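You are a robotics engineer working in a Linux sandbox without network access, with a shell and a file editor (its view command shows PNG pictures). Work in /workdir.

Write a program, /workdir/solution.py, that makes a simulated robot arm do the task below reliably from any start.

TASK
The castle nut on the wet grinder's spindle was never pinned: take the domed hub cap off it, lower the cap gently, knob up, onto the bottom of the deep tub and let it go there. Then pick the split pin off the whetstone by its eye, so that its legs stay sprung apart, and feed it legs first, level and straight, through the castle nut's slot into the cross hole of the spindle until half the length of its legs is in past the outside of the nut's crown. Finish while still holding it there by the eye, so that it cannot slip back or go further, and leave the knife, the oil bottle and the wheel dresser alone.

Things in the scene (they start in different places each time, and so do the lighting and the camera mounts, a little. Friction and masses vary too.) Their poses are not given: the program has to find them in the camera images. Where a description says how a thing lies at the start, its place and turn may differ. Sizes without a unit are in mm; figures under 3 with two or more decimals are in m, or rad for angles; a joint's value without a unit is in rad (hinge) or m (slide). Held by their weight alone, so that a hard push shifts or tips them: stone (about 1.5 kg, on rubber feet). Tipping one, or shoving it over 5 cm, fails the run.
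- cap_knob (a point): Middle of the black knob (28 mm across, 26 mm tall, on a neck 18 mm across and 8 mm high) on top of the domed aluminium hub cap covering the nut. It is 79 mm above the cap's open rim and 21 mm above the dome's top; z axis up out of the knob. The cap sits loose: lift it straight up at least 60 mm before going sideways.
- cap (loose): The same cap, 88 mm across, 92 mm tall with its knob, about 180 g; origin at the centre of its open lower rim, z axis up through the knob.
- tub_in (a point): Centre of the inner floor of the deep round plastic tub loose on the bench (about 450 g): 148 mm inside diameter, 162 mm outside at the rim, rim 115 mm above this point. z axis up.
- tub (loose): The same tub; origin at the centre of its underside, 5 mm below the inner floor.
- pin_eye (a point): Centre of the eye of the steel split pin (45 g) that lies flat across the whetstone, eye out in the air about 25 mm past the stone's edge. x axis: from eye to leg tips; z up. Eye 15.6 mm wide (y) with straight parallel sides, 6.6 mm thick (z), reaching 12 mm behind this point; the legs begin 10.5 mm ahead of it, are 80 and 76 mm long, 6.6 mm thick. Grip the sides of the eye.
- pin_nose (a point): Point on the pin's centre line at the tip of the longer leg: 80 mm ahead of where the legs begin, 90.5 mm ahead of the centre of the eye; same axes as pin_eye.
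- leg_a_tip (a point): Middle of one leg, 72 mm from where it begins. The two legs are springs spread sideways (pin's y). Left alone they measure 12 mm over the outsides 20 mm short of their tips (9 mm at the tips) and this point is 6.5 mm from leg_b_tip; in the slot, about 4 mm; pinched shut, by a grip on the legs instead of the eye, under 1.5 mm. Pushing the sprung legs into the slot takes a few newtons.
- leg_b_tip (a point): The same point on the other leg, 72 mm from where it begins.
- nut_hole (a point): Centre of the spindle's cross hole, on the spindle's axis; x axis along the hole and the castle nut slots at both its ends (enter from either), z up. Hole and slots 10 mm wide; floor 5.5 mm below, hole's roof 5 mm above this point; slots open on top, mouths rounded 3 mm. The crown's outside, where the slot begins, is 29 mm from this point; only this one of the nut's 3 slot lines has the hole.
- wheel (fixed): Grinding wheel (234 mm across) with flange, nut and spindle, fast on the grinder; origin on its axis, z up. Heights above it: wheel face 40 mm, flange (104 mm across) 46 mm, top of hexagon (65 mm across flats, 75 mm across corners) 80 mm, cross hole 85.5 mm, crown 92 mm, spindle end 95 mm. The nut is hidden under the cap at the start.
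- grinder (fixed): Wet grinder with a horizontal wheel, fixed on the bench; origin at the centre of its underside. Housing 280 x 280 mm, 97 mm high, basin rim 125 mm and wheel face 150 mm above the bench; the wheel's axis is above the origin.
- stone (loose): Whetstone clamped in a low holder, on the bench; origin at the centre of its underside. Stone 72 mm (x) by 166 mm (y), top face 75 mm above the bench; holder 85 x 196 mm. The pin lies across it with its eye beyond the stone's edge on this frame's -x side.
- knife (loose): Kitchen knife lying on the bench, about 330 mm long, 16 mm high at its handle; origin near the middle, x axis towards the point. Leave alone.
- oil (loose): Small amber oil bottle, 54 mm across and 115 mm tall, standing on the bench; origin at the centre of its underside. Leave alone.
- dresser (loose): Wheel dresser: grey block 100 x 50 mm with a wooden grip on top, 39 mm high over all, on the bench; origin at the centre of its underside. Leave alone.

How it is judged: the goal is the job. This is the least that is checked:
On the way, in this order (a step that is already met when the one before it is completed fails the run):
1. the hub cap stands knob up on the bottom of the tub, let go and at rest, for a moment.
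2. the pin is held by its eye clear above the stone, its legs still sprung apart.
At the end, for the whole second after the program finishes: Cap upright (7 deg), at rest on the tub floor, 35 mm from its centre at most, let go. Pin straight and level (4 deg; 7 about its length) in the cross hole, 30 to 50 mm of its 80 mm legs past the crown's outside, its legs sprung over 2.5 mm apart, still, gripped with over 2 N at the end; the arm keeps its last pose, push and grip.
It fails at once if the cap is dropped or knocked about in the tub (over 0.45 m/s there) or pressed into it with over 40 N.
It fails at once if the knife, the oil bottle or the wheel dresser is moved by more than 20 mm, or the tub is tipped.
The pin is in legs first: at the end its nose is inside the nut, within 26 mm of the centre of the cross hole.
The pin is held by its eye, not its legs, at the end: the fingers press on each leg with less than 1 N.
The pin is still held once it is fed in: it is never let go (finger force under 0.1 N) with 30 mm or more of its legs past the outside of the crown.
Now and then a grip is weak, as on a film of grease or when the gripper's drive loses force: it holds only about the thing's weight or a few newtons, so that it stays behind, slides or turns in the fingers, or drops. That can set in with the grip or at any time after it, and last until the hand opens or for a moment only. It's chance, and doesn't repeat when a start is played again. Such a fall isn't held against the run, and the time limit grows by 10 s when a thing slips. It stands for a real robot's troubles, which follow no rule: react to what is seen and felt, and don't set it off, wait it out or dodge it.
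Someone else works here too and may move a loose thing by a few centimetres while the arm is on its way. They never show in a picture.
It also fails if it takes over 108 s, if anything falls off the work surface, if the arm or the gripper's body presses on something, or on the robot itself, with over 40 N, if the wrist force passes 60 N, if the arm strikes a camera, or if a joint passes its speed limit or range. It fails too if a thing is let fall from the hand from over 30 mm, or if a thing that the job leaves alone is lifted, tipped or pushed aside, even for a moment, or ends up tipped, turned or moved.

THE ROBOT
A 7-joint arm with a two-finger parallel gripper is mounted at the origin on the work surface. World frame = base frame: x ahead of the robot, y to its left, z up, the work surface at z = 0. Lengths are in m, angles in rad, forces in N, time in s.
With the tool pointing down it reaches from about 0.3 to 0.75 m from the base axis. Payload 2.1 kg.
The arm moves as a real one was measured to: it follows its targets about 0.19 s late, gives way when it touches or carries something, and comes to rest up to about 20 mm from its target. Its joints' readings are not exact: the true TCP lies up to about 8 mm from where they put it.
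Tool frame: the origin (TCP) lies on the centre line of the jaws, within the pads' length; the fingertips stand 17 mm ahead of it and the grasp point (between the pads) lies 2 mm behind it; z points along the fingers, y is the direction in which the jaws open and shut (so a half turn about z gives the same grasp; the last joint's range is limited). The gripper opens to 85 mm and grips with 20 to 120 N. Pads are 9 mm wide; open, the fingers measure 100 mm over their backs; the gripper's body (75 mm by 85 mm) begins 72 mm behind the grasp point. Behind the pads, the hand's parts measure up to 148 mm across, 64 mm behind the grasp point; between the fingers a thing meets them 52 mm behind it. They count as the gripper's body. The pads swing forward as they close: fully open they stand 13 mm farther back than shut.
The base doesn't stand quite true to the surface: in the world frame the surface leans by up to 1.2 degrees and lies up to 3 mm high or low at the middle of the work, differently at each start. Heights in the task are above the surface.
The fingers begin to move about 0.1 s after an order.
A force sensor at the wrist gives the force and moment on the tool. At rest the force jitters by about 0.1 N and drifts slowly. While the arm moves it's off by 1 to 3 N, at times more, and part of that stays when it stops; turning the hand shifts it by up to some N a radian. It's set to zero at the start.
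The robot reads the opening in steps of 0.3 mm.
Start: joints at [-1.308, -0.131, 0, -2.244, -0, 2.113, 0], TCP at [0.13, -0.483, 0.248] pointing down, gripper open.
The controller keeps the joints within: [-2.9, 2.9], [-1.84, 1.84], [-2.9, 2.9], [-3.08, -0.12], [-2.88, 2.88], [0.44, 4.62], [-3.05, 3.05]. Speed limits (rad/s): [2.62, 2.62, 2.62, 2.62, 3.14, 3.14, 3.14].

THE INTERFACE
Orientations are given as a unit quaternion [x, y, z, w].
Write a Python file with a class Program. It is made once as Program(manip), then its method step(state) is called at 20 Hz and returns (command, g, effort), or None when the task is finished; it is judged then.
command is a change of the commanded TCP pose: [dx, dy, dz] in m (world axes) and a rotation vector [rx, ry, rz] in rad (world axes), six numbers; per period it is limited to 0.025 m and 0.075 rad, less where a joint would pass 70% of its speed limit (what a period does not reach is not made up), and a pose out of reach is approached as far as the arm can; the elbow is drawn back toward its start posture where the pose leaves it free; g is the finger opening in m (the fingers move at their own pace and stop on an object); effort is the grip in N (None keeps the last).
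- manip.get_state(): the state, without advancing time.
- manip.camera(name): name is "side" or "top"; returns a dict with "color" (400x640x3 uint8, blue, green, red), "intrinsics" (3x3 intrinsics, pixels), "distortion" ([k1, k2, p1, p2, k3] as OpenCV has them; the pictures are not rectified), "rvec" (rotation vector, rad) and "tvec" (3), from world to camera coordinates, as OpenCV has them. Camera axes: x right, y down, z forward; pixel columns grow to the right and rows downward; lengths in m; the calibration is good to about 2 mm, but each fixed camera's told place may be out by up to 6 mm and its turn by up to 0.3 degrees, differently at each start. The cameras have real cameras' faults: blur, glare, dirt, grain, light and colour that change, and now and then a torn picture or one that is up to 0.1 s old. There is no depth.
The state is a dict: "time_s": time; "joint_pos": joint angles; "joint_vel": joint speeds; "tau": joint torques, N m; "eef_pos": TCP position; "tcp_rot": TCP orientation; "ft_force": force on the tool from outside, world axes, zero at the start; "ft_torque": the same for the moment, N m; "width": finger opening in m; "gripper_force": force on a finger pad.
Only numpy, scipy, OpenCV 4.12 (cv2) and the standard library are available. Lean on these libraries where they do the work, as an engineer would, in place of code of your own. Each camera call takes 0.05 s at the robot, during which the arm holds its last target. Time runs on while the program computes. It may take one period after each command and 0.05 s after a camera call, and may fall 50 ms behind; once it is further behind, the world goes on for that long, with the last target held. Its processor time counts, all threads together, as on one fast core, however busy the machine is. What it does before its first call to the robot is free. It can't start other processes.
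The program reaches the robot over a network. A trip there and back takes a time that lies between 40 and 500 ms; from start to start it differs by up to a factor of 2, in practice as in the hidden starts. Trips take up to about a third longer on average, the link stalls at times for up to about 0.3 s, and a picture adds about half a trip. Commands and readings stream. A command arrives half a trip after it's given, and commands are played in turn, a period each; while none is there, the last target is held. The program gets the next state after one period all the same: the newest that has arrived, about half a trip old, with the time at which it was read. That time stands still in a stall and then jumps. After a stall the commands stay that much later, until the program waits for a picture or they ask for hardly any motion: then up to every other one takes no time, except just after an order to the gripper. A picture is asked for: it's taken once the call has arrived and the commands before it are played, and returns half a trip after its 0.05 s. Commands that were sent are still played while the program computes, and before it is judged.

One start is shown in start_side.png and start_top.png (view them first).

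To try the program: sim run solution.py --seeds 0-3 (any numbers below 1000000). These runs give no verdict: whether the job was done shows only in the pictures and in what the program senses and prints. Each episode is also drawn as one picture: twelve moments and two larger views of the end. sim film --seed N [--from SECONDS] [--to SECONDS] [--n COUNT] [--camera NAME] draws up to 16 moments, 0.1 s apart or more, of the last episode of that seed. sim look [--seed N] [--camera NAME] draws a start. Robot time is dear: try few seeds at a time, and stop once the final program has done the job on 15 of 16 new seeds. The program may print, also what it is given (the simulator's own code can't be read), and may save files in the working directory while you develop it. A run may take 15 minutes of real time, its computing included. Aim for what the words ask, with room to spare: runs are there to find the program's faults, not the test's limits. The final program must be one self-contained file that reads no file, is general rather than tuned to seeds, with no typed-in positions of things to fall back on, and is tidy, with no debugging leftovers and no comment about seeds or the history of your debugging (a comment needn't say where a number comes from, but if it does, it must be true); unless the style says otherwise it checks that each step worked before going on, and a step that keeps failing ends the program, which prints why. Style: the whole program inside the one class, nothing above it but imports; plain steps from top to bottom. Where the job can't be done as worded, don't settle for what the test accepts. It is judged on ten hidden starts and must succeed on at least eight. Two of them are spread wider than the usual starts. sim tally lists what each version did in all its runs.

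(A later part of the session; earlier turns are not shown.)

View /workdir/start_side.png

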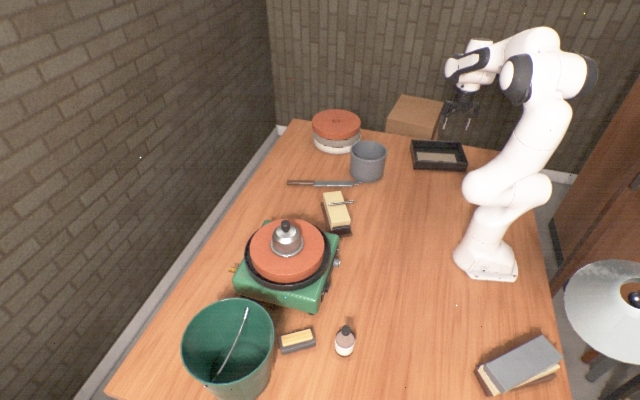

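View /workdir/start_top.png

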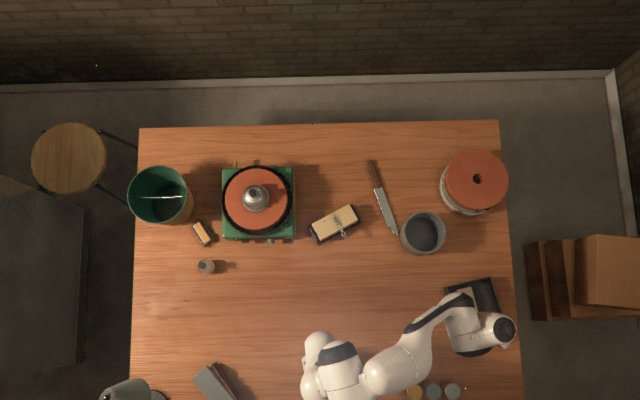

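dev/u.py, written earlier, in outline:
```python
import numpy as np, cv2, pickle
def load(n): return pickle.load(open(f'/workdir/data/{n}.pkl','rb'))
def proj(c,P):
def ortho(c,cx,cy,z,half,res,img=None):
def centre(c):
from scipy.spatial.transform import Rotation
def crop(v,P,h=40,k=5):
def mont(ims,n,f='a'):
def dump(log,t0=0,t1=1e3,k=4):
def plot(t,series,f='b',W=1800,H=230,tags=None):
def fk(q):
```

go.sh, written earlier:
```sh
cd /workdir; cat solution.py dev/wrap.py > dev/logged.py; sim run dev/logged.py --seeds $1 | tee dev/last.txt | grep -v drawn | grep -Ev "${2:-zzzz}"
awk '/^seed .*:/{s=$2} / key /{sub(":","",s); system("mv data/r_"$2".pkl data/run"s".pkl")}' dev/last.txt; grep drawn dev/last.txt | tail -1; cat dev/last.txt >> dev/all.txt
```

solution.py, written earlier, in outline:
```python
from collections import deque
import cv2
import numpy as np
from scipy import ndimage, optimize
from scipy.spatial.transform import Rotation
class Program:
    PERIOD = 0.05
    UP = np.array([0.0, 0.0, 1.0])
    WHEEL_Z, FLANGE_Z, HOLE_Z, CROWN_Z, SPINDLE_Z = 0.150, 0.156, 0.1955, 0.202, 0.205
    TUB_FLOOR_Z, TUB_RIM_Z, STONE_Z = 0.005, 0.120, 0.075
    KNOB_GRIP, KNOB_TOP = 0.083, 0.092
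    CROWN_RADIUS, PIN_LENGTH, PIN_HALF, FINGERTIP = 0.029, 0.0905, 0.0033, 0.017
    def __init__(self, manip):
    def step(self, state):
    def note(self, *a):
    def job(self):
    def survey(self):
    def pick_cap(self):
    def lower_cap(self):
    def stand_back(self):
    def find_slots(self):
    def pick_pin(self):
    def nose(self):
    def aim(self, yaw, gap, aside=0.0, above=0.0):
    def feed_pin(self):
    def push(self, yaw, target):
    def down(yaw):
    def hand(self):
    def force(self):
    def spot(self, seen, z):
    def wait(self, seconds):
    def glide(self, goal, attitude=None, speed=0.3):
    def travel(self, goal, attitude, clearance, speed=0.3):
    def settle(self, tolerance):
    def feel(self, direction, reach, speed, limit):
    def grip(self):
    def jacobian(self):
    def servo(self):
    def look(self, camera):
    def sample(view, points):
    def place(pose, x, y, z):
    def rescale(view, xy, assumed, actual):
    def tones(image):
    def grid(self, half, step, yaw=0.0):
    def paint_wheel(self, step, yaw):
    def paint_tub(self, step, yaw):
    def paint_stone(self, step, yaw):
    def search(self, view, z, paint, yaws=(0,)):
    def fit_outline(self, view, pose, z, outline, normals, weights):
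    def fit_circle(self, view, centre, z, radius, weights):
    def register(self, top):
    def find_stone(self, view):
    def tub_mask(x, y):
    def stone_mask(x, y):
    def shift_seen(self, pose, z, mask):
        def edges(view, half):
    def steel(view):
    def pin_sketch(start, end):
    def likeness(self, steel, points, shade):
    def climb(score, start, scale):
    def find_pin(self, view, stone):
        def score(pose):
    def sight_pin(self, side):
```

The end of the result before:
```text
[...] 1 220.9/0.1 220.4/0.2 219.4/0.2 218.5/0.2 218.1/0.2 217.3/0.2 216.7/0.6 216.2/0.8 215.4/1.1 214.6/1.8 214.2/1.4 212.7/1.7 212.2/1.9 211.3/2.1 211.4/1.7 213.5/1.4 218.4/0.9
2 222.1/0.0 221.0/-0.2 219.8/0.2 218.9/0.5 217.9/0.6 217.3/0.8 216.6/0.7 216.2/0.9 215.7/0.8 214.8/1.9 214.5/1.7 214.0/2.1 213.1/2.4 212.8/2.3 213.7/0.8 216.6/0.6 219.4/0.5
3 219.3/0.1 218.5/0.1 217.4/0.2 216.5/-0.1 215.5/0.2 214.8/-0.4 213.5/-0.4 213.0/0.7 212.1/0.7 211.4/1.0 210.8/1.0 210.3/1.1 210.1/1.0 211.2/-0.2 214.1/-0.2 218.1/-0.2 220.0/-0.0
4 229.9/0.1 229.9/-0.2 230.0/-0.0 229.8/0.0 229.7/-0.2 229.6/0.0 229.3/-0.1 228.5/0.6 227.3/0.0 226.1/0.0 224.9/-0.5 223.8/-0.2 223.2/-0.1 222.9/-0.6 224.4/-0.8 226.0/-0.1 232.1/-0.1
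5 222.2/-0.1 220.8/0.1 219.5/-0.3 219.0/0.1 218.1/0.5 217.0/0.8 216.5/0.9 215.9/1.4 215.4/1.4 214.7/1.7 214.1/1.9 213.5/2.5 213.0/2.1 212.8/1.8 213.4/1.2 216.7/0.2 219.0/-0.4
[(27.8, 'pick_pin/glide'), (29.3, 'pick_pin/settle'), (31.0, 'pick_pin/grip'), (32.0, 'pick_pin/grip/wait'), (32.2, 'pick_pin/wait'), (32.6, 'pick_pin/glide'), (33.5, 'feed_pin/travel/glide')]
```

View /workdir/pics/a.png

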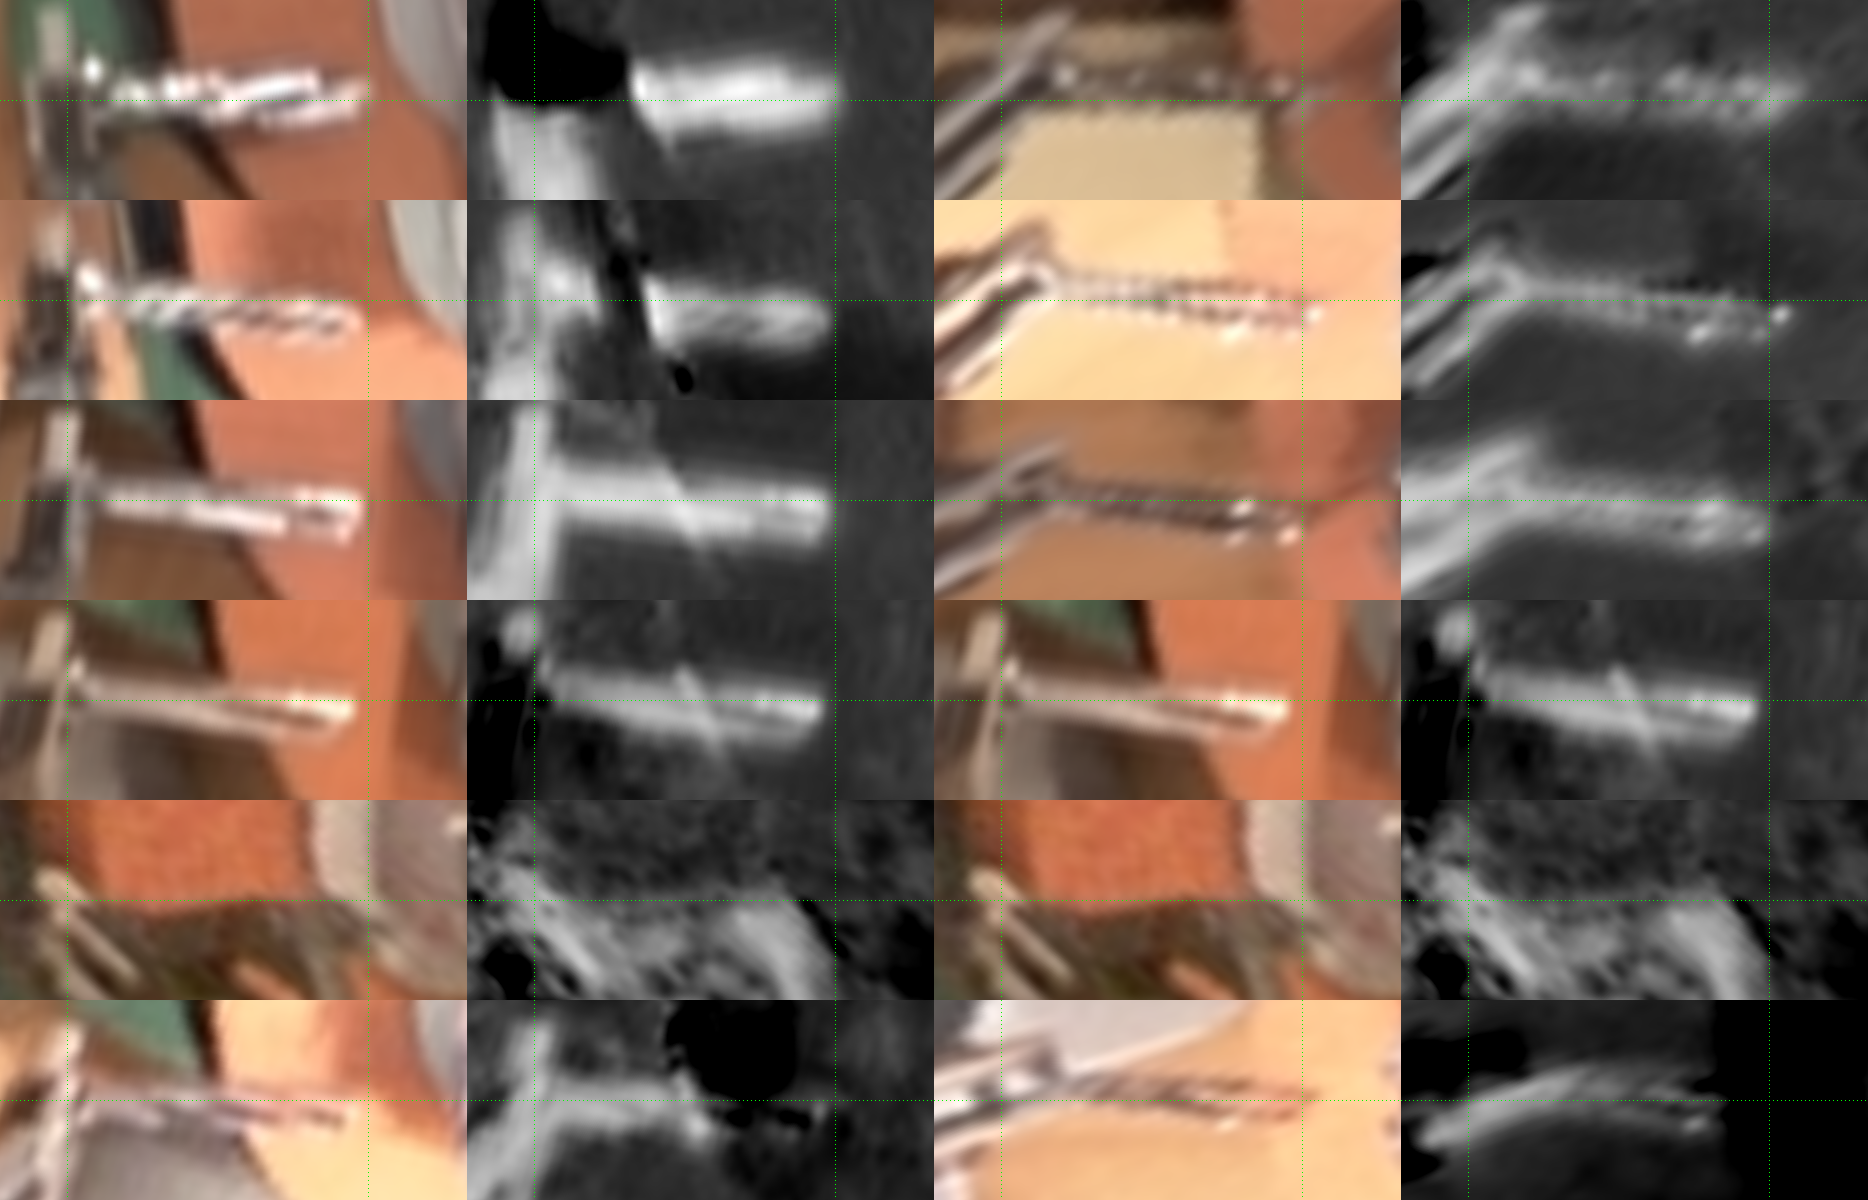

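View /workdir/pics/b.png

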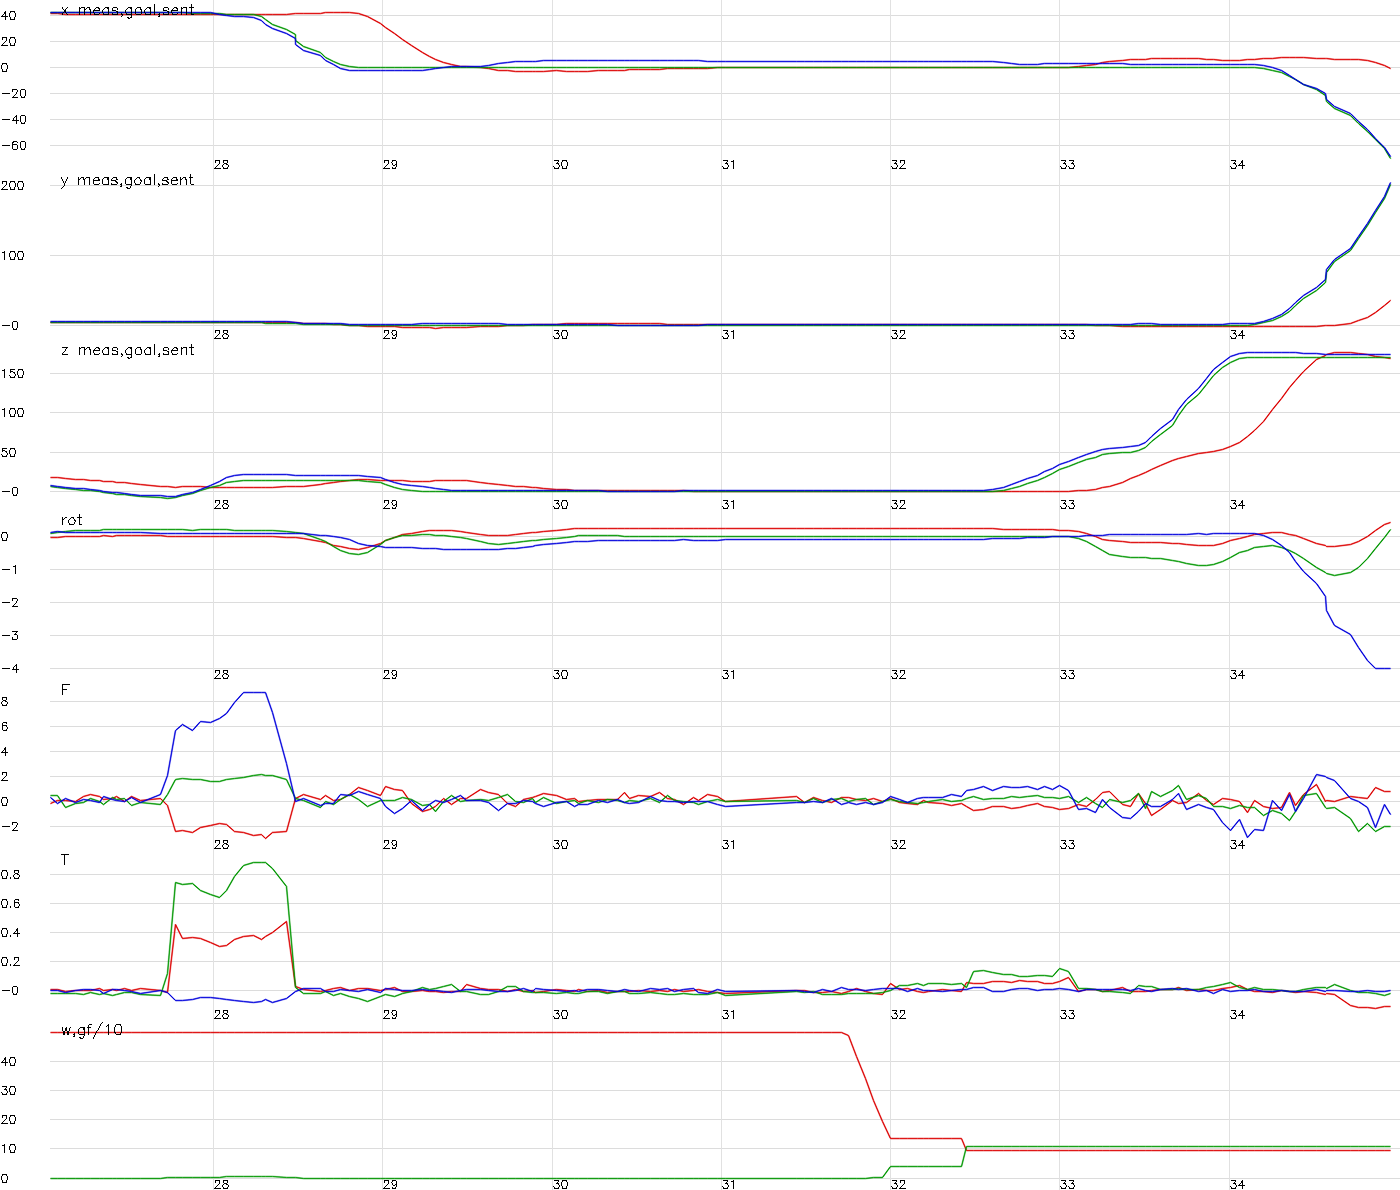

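```bash
cd /workdir; cat > dev/x1.py <<'E'

_Q=Program
class Program(_Q):
    def job(s):
        s.survey()
        yield from s.pick_cap(); yield from s.lower_cap(); yield from s.stand_back(); s.find_slots()
        s.opening=.0; s.effort=20
        yield from s.travel(s.spot(s.wheel,.245),s.down(s.slot),.26); yield from s.settle(.004); yield from s.wait(.5)
        s.register(s.look('top')); c=s.spot(s.wheel,0); yield from s.wait(.4)
        t=yield from s.feel(-s.UP,.05,.02,2.5); s.note('spindle',t,c)
        s.opening=.085; yield from s.glide(t+.005*s.UP); yield from s.wait(.6)
        for yaw in (s.slot,s.slot-np.pi/3,s.slot+np.pi/3):
            s.opening=.085; yield from s.wait(.5); s.touching=False
            yield from s.glide(np.r_[c[:2],t[2]-.018],s.down(yaw),.05); yield from s.settle(.002); yield from s.wait(.3); f0=np.mean(s.forces,0)
            yield from s.grip()
            L=lambda:(s.place((0,0,-yaw),*(s.state['eef_pos']-c)),s.place((0,0,-yaw),*(s.force()-f0)),s.state['width'])
            s.note('crown',np.degrees(yaw),*L())
            n=s.place((0,0,yaw),0,1,0)
            for _ in s.wait(1.5):
                s.goal=s.goal+n*((s.force()-f0)@n)*.0001; yield
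            s.note('crown',np.degrees(yaw),*L())
        s.opening=.085; yield from s.wait(.6); s.touching=False
        yield from s.glide(s.goal+.06*s.UP)
        yield from s.pick_pin()
        for yaw in (15,105):
            yield from s.travel(np.array([.36,.42,.5]),s.down(np.radians(yaw)),.33); yield from s.settle(.005); yield from s.wait(.3); s.look('side')
E
sed -i 's/cat solution.py dev\/wrap.py/cat solution.py $X dev\/wrap.py/' dev/go.sh; X=dev/x1.py bash dev/go.sh 0,1,2,5 'search|survey|shift|pin q|slot'; cat > dev/v14.py <<'E'
from u import *
import sys; sys.path.insert(0,'/workdir')
from solution import Program
ims=[]
for s in sys.argv[1:]:
    log,pics,notes=load(f'run{s}')
    for k,p in enumerate(pics[-2:]):
        st=p[2]; a=p[3]; R=Rotation.from_quat(st['tcp_rot'])
        x,y=np.meshgrid(np.arange(-.03,.12,.00017),np.arange(-.03,.03,.00017))
        pts=R.apply(np.stack([x,y*k,y*(1-k)],-1).reshape(-1,3)+a['eye']).reshape(*x.shape,3)+st['eef_pos']
        im=Program.sample(p[1],pts); im[176,::6]=(0,255,0); im[::6,176]=(0,255,0); im[::6,709]=(0,255,0); ims.append(im)
mont(ims,2)
E
python3 dev/v14.py 0 1 2 5
```

View /workdir/pics/a.png

```text
seed 0: ran (82.24 s, 0.25 s of it while the program computed)
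  peaks (forces smoothed over 0.04 s; joint_speed as a share of its limit): {'wrist_N': 12.39, 'joint_speed': 0.39}
  printed:
    key 195055
    0.9 offset [-0.0014, 0.0011] 1.0
    5.6 offset [0.0009, -0.0011] 0.9444
    9.2 cap grip 0.025
    31.6 offset [-0.0008, -0.0002] 0.9889
    33.6 spindle [0.5819, 0.1009, 0.2291] [0.5856, 0.1013, 0.0]
    39.5 crown 6.5575 [-0.0002, -0.0044, 0.2134] [-3.0457, -1.9472, 2.1942] 0.0568
    41.0 crown 6.5575 [-0.0002, -0.0046, 0.2134] [-3.3467, 0.3875, 3.0382] 0.0568
    44.3 crown -53.4425 [-0.0003, 0.0009, 0.213] [0.197, -1.1247, 1.6398] 0.0568
    45.7 crown -53.4425 [-0.0003, 0.0009, 0.213] [0.457, -1.3197, 1.3463] 0.0568
    53.2 crown 66.5575 [-0.0002, -0.0053, 0.2126] [2.1135, -4.0665, -1.3419] 0.0568
    54.8 crown 66.5575 [-0.0003, -0.0057, 0.2125] [1.2873, 2.9589, 0.0911] 0.0568
    55.8 pin [0.6042, -0.1903, -0.4078] [0.5343, -0.1939, -0.338] [-0.0627, -0.0311, 0.0]
    60.5 offset [-0.0019, -0.0003] 1.0
    63.1 stone touch [0.5733, -0.2084, 0.0931]
    69.0 pin grip 0.0132
    70.2 pin grip 0.0089
seed 1: ran (70.03 s, 0.23 s of it while the program computed)
  peaks (forces smoothed over 0.04 s; joint_speed as a share of its limit): {'wrist_N': 12.37, 'joint_speed': 0.39}
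  printed:
    key 193655
    0.6 offset [-0.0012, 0.0107] 1.0
    5.0 offset [-0.0042, 0.0071] 1.0
    7.5 cap grip 0.0247
    27.5 offset [-0.0042, 0.0059] 1.0
    29.6 spindle [0.4589, 0.2233, 0.2262] [0.4592, 0.2242, 0.0]
    34.2 crown 0.1524 [0.0008, -0.005, 0.2098] [-1.2114, -2.783, 2.3259] 0.0568
    35.7 crown 0.1524 [0.0008, -0.0052, 0.2097] [-2.124, 0.4562, 2.8497] 0.0568
    40.6 crown -59.8476 [0.0001, 0.0017, 0.2098] [-0.4165, -1.508, 1.5123] 0.0568
    42.1 crown -59.8476 [0.0001, 0.0017, 0.2098] [-0.6098, -1.3353, 1.5954] 0.0568
    46.6 crown 60.1524 [0.0003, -0.0067, 0.2119] [-2.3204, -2.0467, 1.5801] 0.0565
    48.0 crown 60.1524 [0.0002, -0.0068, 0.2118] [-1.7796, -0.5575, 2.4074] 0.0565
    49.2 pin [0.4145, -0.4361, -0.4895] [0.3524, -0.4256, -0.3466] [-0.0597, -0.0199, 0.0]
    53.2 offset [-0.0031, 0.0128] 0.9333
    55.0 stone touch [0.3965, -0.4437, 0.0961]
    59.1 pin grip 0.0134
    60.4 pin grip 0.0095
seed 2: ran (82.04 s, 0.23 s of it while the program computed)
  peaks (forces smoothed over 0.04 s; joint_speed as a share of its limit): {'wrist_N': 12.0, 'joint_speed': 0.44}; upsets: ['tub was moved 19 mm at 15.9 s']
  printed:
    key 192835
    0.9 offset [0.0026, 0.0025] 1.0
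    5.8 offset [0.0031, 0.0051] 0.9778
    9.4 cap grip 0.0255
    34.1 offset [0.0018, 0.0025] 0.9778
    36.0 spindle [0.6371, 0.1709, 0.2278] [0.6417, 0.1728, 0.0]
    41.5 crown 24.7195 [-0.0009, -0.0049, 0.2116] [-2.7675, -0.4952, 1.4479] 0.0565
    43.0 crown 24.7195 [-0.001, -0.0049, 0.2116] [-2.8093, -0.009, 1.3117] 0.0565
    47.8 crown -35.2805 [-0.0013, -0.0022, 0.2115] [-1.1161, -2.3036, 2.8716] 0.0565
    49.4 crown -35.2805 [-0.0013, -0.0024, 0.2115] [-1.0046, 0.0679, 2.5811] 0.0565
    55.7 crown 84.7195 [-0.002, -0.0026, 0.2116] [-1.1046, 0.2333, 1.1775] 0.0565
    57.2 crown 84.7195 [-0.002, -0.0026, 0.2115] [-0.9921, 0.277, 3.0406] 0.0565
    58.3 pin [0.517, -0.3288, -0.118] [0.4567, -0.3224, -0.0515] [-0.0607, -0.0007, 0.0]
    62.9 offset [0.0011, 0.0002] 1.0
    65.7 stone touch [0.4963, -0.3275, 0.0872]
    70.9 pin grip 0.0139
    72.2 pin grip 0.0097
seed 5: ran (76.53 s, 0.23 s of it while the program computed)
  peaks (forces smoothed over 0.04 s; joint_speed as a share of its limit): {'wrist_N': 13.3, 'joint_speed': 0.39}
  printed:
    key 196205
    0.9 offset [-0.0009, 0.0039] 0.9556
    5.6 offset [0.0006, -0.0003] 1.0
    8.9 cap grip 0.0187
    31.3 offset [-0.0013, -0.001] 1.0
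    33.2 spindle [0.493, 0.2229, 0.2281] [0.496, 0.2246, 0.0]
    38.3 crown 26.7774 [-0.0006, -0.0053, 0.212] [-1.2536, -2.7348, 1.0842] 0.0565
    39.8 crown 26.7774 [-0.0006, -0.0055, 0.212] [-1.0972, 0.4788, 1.0659] 0.0565
    44.3 crown -33.2226 [-0.0012, -0.0018, 0.2114] [-1.6432, -2.7792, 2.3288] 0.0565
    45.7 crown -33.2226 [-0.0013, -0.002, 0.2114] [-0.6767, 1.1252, 0.8525] 0.0565
    50.6 crown 86.7774 [-0.0008, -0.0035, 0.2122] [-0.8103, 0.0128, 0.9424] 0.0568
    52.1 crown 86.7774 [-0.0008, -0.0034, 0.2121] [-0.3674, -0.4437, 0.747] 0.0568
    53.2 pin [0.4103, -0.2803, 0.0293] [0.3505, -0.3002, -0.0623] [-0.0603, -0.0181, 0.0]
    58.2 offset [-0.0018, 0.0019] 1.0
    60.9 stone touch [0.3938, -0.3018, 0.0859]
    65.7 pin grip 0.0142
    67.0 pin grip 0.0142
4 run
seed 5 drawn, picture: /workdir/pics/film_22_5.png
```

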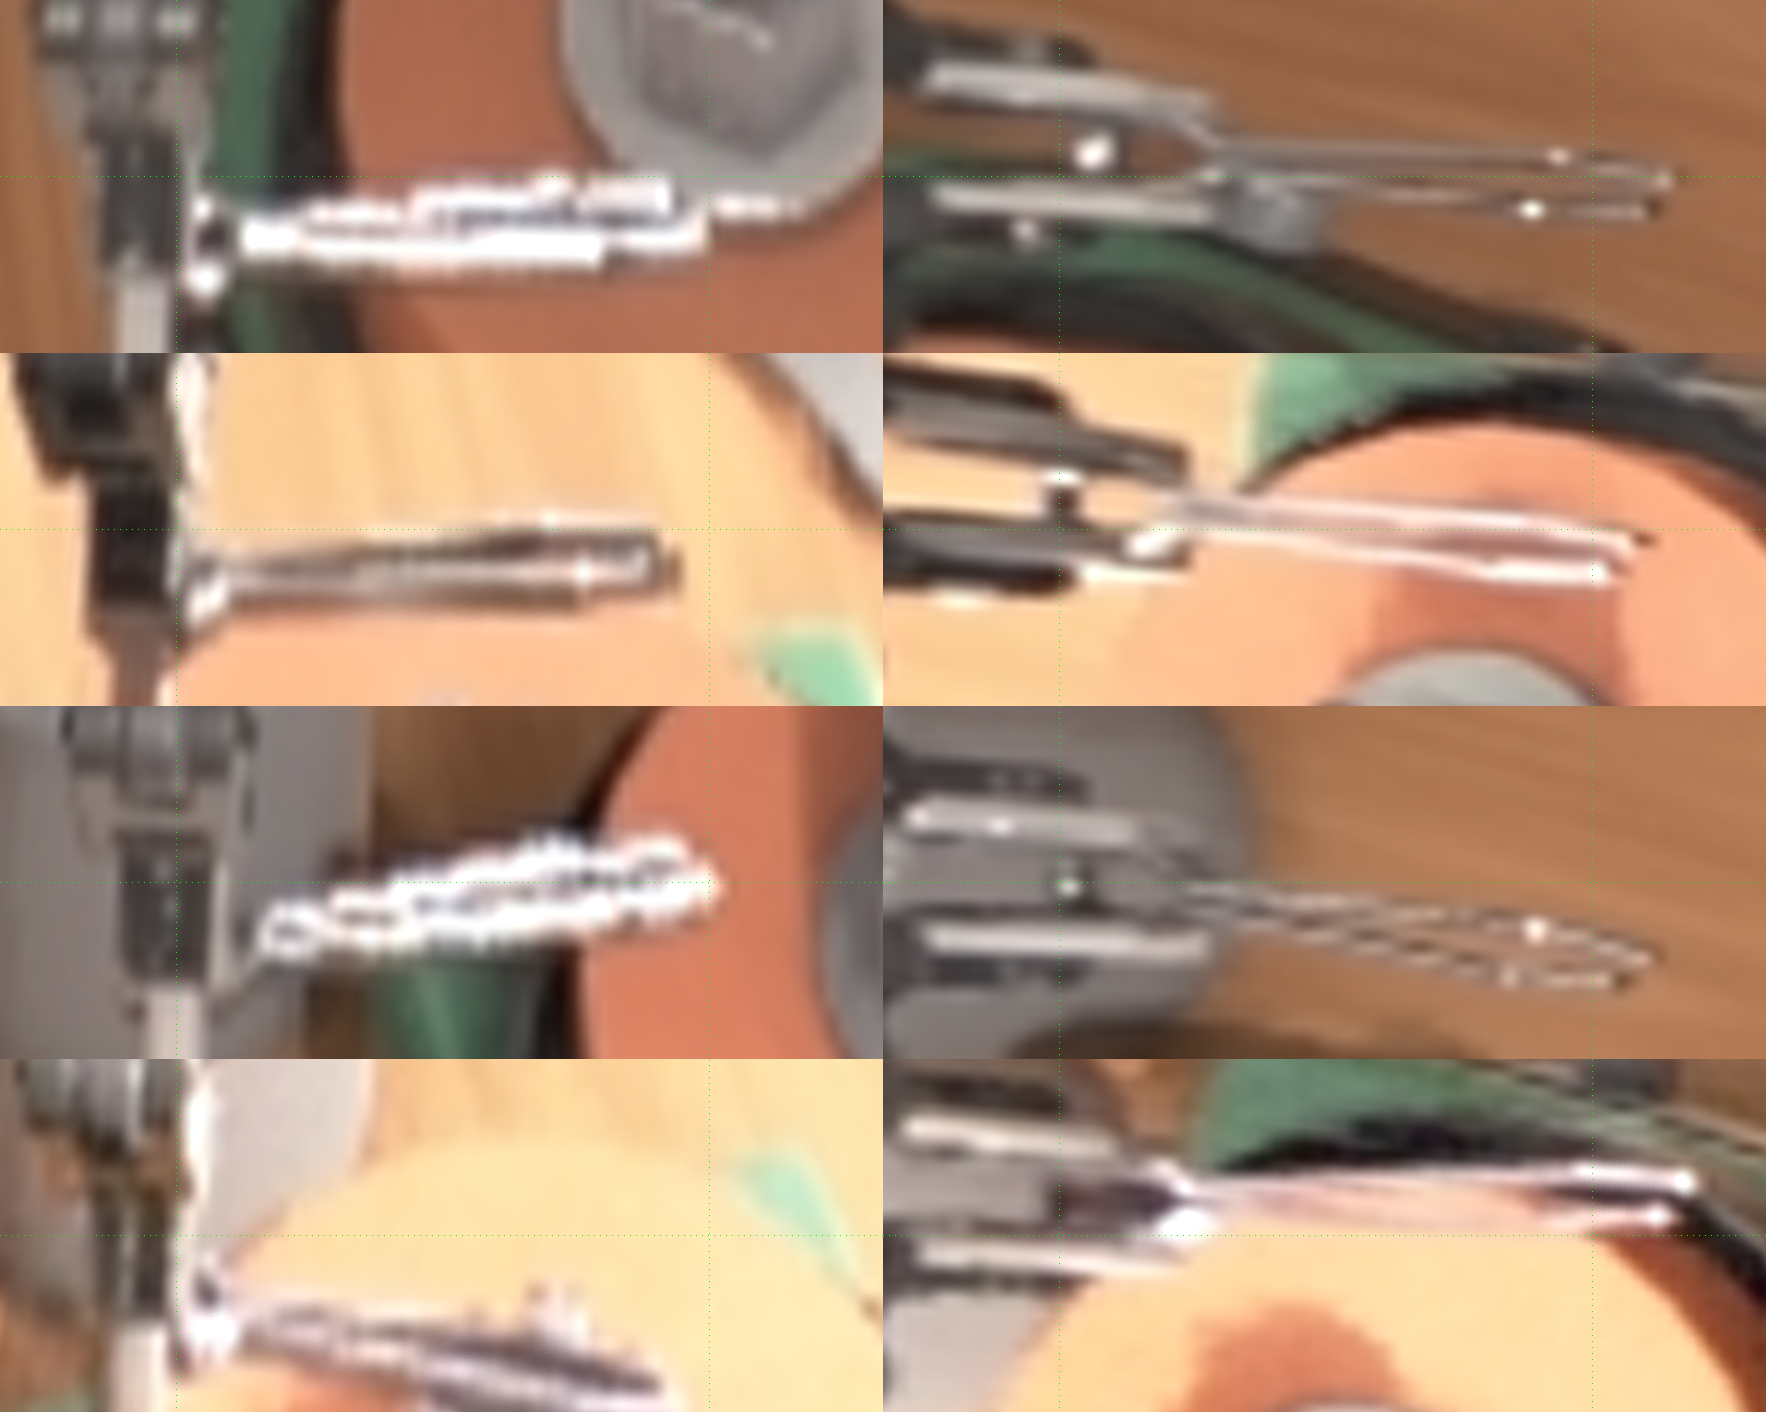

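```bash
cd /workdir; grep survey dev/last.txt; python3 - <<'E'
import sys; sys.path.insert(0,'dev')
from u import *
log,pics,notes=load('run5')
dump(log,7.4,11,6); dump(log,64.8,69,6); dump(log,69,80,40)
E
cp data/run[0125].pkl data/old/ -b
```

```text
    0.9 survey [0.5848, 0.101] [0.4991, -0.417] [0.5841, 0.0991, 0.156]
    0.6 survey [0.455, 0.2302] [0.5259, -0.2233] [0.4547, 0.2292, 0.156]
    0.9 survey [0.6435, 0.1753] [0.4244, -0.0723] [0.6429, 0.1733, 0.156]
    0.9 survey [0.4947, 0.2237] [0.4446, -0.0765] [0.4929, 0.2199, 0.156]
7.41 pick_cap/settle [492.8 218.7 235.6] e [-0.5  1.4  3.4] r [ 0.1 -0.3  0.1] F [-1.7 -3.   0.1] T [-0.13  0.14  0.11] w 65.0 0
7.64 pick_cap/settle [493.2 218.3 236.7] e [-0.9  1.8  2.3] r [ 0.1 -0.1  0.2] F [-1.5 -2.5 -0.2] T [-0.12  0.12  0.11] w 65.0 0
7.99 pick_cap/grip [493.1 219.3 238.2] e [-0.8  0.8  0.8] r [0.1 0.  0. ] F [-1.5 -2.5 -0.2] T [-0.14  0.15  0.11] w 65.0 0
8.34 pick_cap/grip [492.9 219.9 238.4] e [-0.6  0.2  0.6] r [ 0.1  0.  -0. ] F [-1.7 -2.5 -0.1] T [-0.14  0.14  0.13] w 65.0 0
8.62 pick_cap/grip [492.9 219.8 238.5] e [-0.6  0.3  0.5] r [ 0.1  0.  -0. ] F [-1.8 -4.1  2.1] T [-0.81  0.19  0.12] w 27.9 1
8.94 pick_cap/glide [492.2 220.4 239.8] e [ 0.1 -0.3  1.1] r [ 0.   0.1 -0.1] F [-3.6 -2.9  0.4] T [-0.3   0.71  0.11] w 18.4 52
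9.22 pick_cap/glide [492.2 220.4 239.9] e [ 0.1 -0.3 26.9] r [ 0.   0.1 -0.1] F [-3.5 -2.6  0.1] T [-0.21  0.69  0.11] w 18.4 52
9.53 pick_cap/glide [492.2 220.3 239.9] e [ 0.1 -0.2 66.3] r [ 0.   0.1 -0.1] F [-3.5 -2.7 -0.8] T [-0.13  0.67  0.1 ] w 18.4 52
9.84 pick_cap/glide [493.5 219.3 256.4] e [-1.2  0.8 75.7] r [0.1 0.  0.1] F [-3.1 -2.8 -2. ] T [-0.1   0.44  0.11] w 18.4 53
10.14 pick_cap/settle [496.1 218.2 300.8] e [-3.8  1.9 33.2] r [0.1 0.6 0.3] F [-1.1 -2.1 -0.8] T [-0.12  0.16  0.12] w 18.4 52
10.43 pick_cap/settle [496.2 218.3 329.3] e [-3.9  1.8  4.7] r [0.  0.9 0.3] F [-2.2 -1.8 -1.2] T [-0.13  0.19  0.12] w 18.4 52
10.72 lower_cap/travel/glide [496.1 219.1 332.3] e [ -6.  -12.4   1.7] r [0.  0.9 0.2] F [-1.6 -2.5 -1.7] T [-0.13  0.19  0.13] w 18.4 52
65.04 pick_pin/grip [ 352.4 -301.5   80.8] e [ 0.1 -0.9 -0.5] r [-0.2 -0.1  0.2] F [-1.9 -2.2  0.3] T [-0.12  0.17  0.12] w 50.0 0
65.33 pick_pin/grip [ 352.4 -301.5   80.8] e [ 0.1 -0.9 -0.5] r [-0.2 -0.1  0.2] F [-2.1 -2.3  0. ] T [-0.13  0.15  0.1 ] w 32.9 0
65.60 pick_pin/grip/wait [ 352.4 -301.6   80.8] e [ 0.1 -0.8 -0.6] r [-0.1 -0.1  0.1] F [-2.  -1.9  0.6] T [-0.06  0.27  0.13] w 13.4 39
65.92 pick_pin/wait [ 352.5 -301.7   80.8] e [ 0.  -0.7 -0.6] r [-0.1 -0.1  0.1] F [-2.1 -2.3 -0. ] T [-0.13  0.19  0.11] w 14.2 21
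66.23 pick_pin/glide [ 352.5 -301.7   80.8] e [ 0.  -0.7  3.2] r [-0.1 -0.1  0.1] F [-1.7 -2.4  0. ] T [-0.09  0.19  0.12] w 14.2 21
66.51 pick_pin/glide [ 352.5 -301.7   80.8] e [ 0.  -0.7 26.7] r [-0.1 -0.1  0.1] F [-1.9 -2.1  0.1] T [-0.1   0.22  0.12] w 14.2 21
66.83 pick_pin/glide [ 353.5 -302.4   82.6] e [-1. -0. 46.] r [0.  0.1 0. ] F [-2.1 -2.  -0.4] T [-0.1   0.23  0.12] w 14.2 21
67.13 travel/glide [ 357.7 -305.   104.3] e [-5.1  2.5 49.3] r [ 0.3  0.4 -0.2] F [-2.5 -3.1 -1.5] T [-0.14  0.2   0.13] w 8.9 112
67.42 travel/glide [ 358.5 -305.5  127.4] e [ -5.9   3.  120. ] r [ 0.4  0.7 -0.3] F [-2.1 -2.6  0.5] T [-0.1   0.18  0.11] w 8.9 112
67.68 travel/glide [ 357.2 -304.3  143.4] e [ -4.7   1.9 180.6] r [ 0.   0.2 -0.3] F [-1.7 -0.8 -1.1] T [-0.13  0.22  0.11] w 8.9 112
68.04 travel/glide [ 360.4 -305.9  252.8] e [-7.7 14.8 79.9] r [-0.3  0.2 -0.1] F [-1.7 -3.4 -0.6] T [-0.17  0.16  0.11] w 8.9 112
68.35 travel/glide [ 357.4 -303.3  333.3] e [-4.2 69.9 13. ] r [0.6 1.3 1.4] F [-1.5 -1.9  0.7] T [-0.13  0.23  0.12] w 8.9 112
68.61 travel/glide [ 359.1 -295.   336.5] e [ -4.9 160.3  32.9] r [0.4 0.7 3.3] F [-2.7 -3.1 -1.2] T [-0.2   0.23  0.13] w 8.9 112
68.91 travel/glide [ 365.  -243.3  346. ] e [ -9.4 234.4  53.1] r [ 0.2 -0.1  5.2] F [-1.2 -3.8  1.5] T [-0.23  0.17  0.13] w 8.9 112
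69.87 travel/glide [355.7 130.7 429.2] e [  3.8 244.6  60.3] r [1.6 2.3 6.1] F [-2.3 -2.9  0.1] T [-0.09  0.24  0.14] w 8.9 112
72.45 travel/glide [364.5 420.9 502.2] e [-4.5 -0.9 -2.2] r [ 0.2  0.4 18.2] F [-1.5 -2.8 -0.8] T [-0.17  0.16  0.15] w 8.9 112
74.50  [364.  421.4 501.1] e [-4.  -1.4 -1.1] r [0.1 0.  0.4] F [ 1.4 -4.7 -1. ] T [-0.37 -0.05  0.18] w 8.9 112
```

```bash
cd /workdir; cat > dev/v15.py <<'E'
from u import *
import sys,glob; sys.path.insert(0,'/workdir')
from solution import Program
P=Program.__new__(Program); n=0; ims=[]
def paint(step,yaw):
    r=np.hypot(*P.grid(.03,step,yaw))[...,None]
    return np.where(r<.014,(45,45,48),(140,145,150))
for s in range(6):
    log,pics,notes=load(f'old/run{s}')
    for c in ('top','side'):
        F=[cv2.cvtColor(p[1]['color'],6).astype(np.float32) for p in pics if p[0]==c]
        for k,f in enumerate(F[1:]):
            n+=1; sh=[cv2.minMaxLoc(cv2.matchTemplate(f[y-5:y+45,10:230],F[0][y:y+40,30:210],5))[3] for y in (100,150,200,250,300,350)]
            if any(x!=(20,5) for x in sh): print(s,c,k,sh)
    for p in (pics[0],[p for p in pics if p[0]=='top' and 'wheel_side' not in p[3]][-1]):
        v=dict(p[1],color=np.float32(p[1]['color'])); sc,c=P.search(v,.09,paint); print(s,round(sc,2),np.array(c),P.fit_circle(v,c,.09,.014,(-1,-1,-1)))
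    ims.append(crop(p[1],(*p[3]['tub'],.1),30,5))
print(n); mont(ims,6)
E
python3 dev/v15.py
```

View /workdir/pics/a.png

```text
0 0.65 [ 0.67 -0.61  0.  ] (array([ 0.66, -0.61]), np.float64(0.7555555555555555))
0 0.64 [ 0.67 -0.61  0.  ] (array([ 0.66, -0.61]), np.float64(0.7666666666666667))
1 0.63 [0.48 0.25 0.  ] (array([0.47, 0.25]), np.float64(1.0))
1 0.52 [ 0.67 -0.59  0.  ] (array([ 0.67, -0.6 ]), np.float64(0.07777777777777778))
2 0.56 [ 0.67 -0.6   0.  ] (array([ 0.67, -0.6 ]), np.float64(0.7555555555555555))
2 0.56 [ 0.67 -0.61  0.  ] (array([ 0.67, -0.61]), np.float64(0.7333333333333333))
3 0.58 [0.54 0.17 0.  ] (array([0.54, 0.17]), np.float64(1.0))
3 0.55 [0.33 0.28 0.  ] (array([0.33, 0.28]), np.float64(0.7222222222222222))
4 side 0 [(23, 3), (20, 5), (18, 7), (17, 8), (20, 5), (20, 5)]
4 side 1 [(19, 6), (20, 5), (16, 9), (20, 5), (20, 5), (20, 5)]
4 side 2 [(20, 4), (20, 5), (20, 5), (21, 4), (20, 5), (20, 5)]
4 side 3 [(24, 0), (20, 5), (20, 5), (21, 4), (20, 5), (20, 5)]
4 side 4 [(23, 5), (20, 5), (19, 6), (18, 7), (20, 5), (20, 5)]
4 side 5 [(20, 6), (20, 5), (23, 2), (20, 5), (20, 5), (20, 5)]
4 side 6 [(25, 1), (20, 5), (17, 8), (19, 6), (20, 5), (20, 5)]
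4 0.68 [ 0.66 -0.6   0.  ] (array([ 0.66, -0.61]), np.float64(0.26666666666666666))
4 0.69 [ 0.66 -0.6   0.  ] (array([ 0.66, -0.61]), np.float64(0.6666666666666666))
5 0.68 [ 0.66 -0.6   0.  ] (array([ 0.67, -0.61]), np.float64(0.07777777777777778))
5 0.68 [ 0.66 -0.6   0.  ] (array([ 0.67, -0.61]), np.float64(0.1))
66
```

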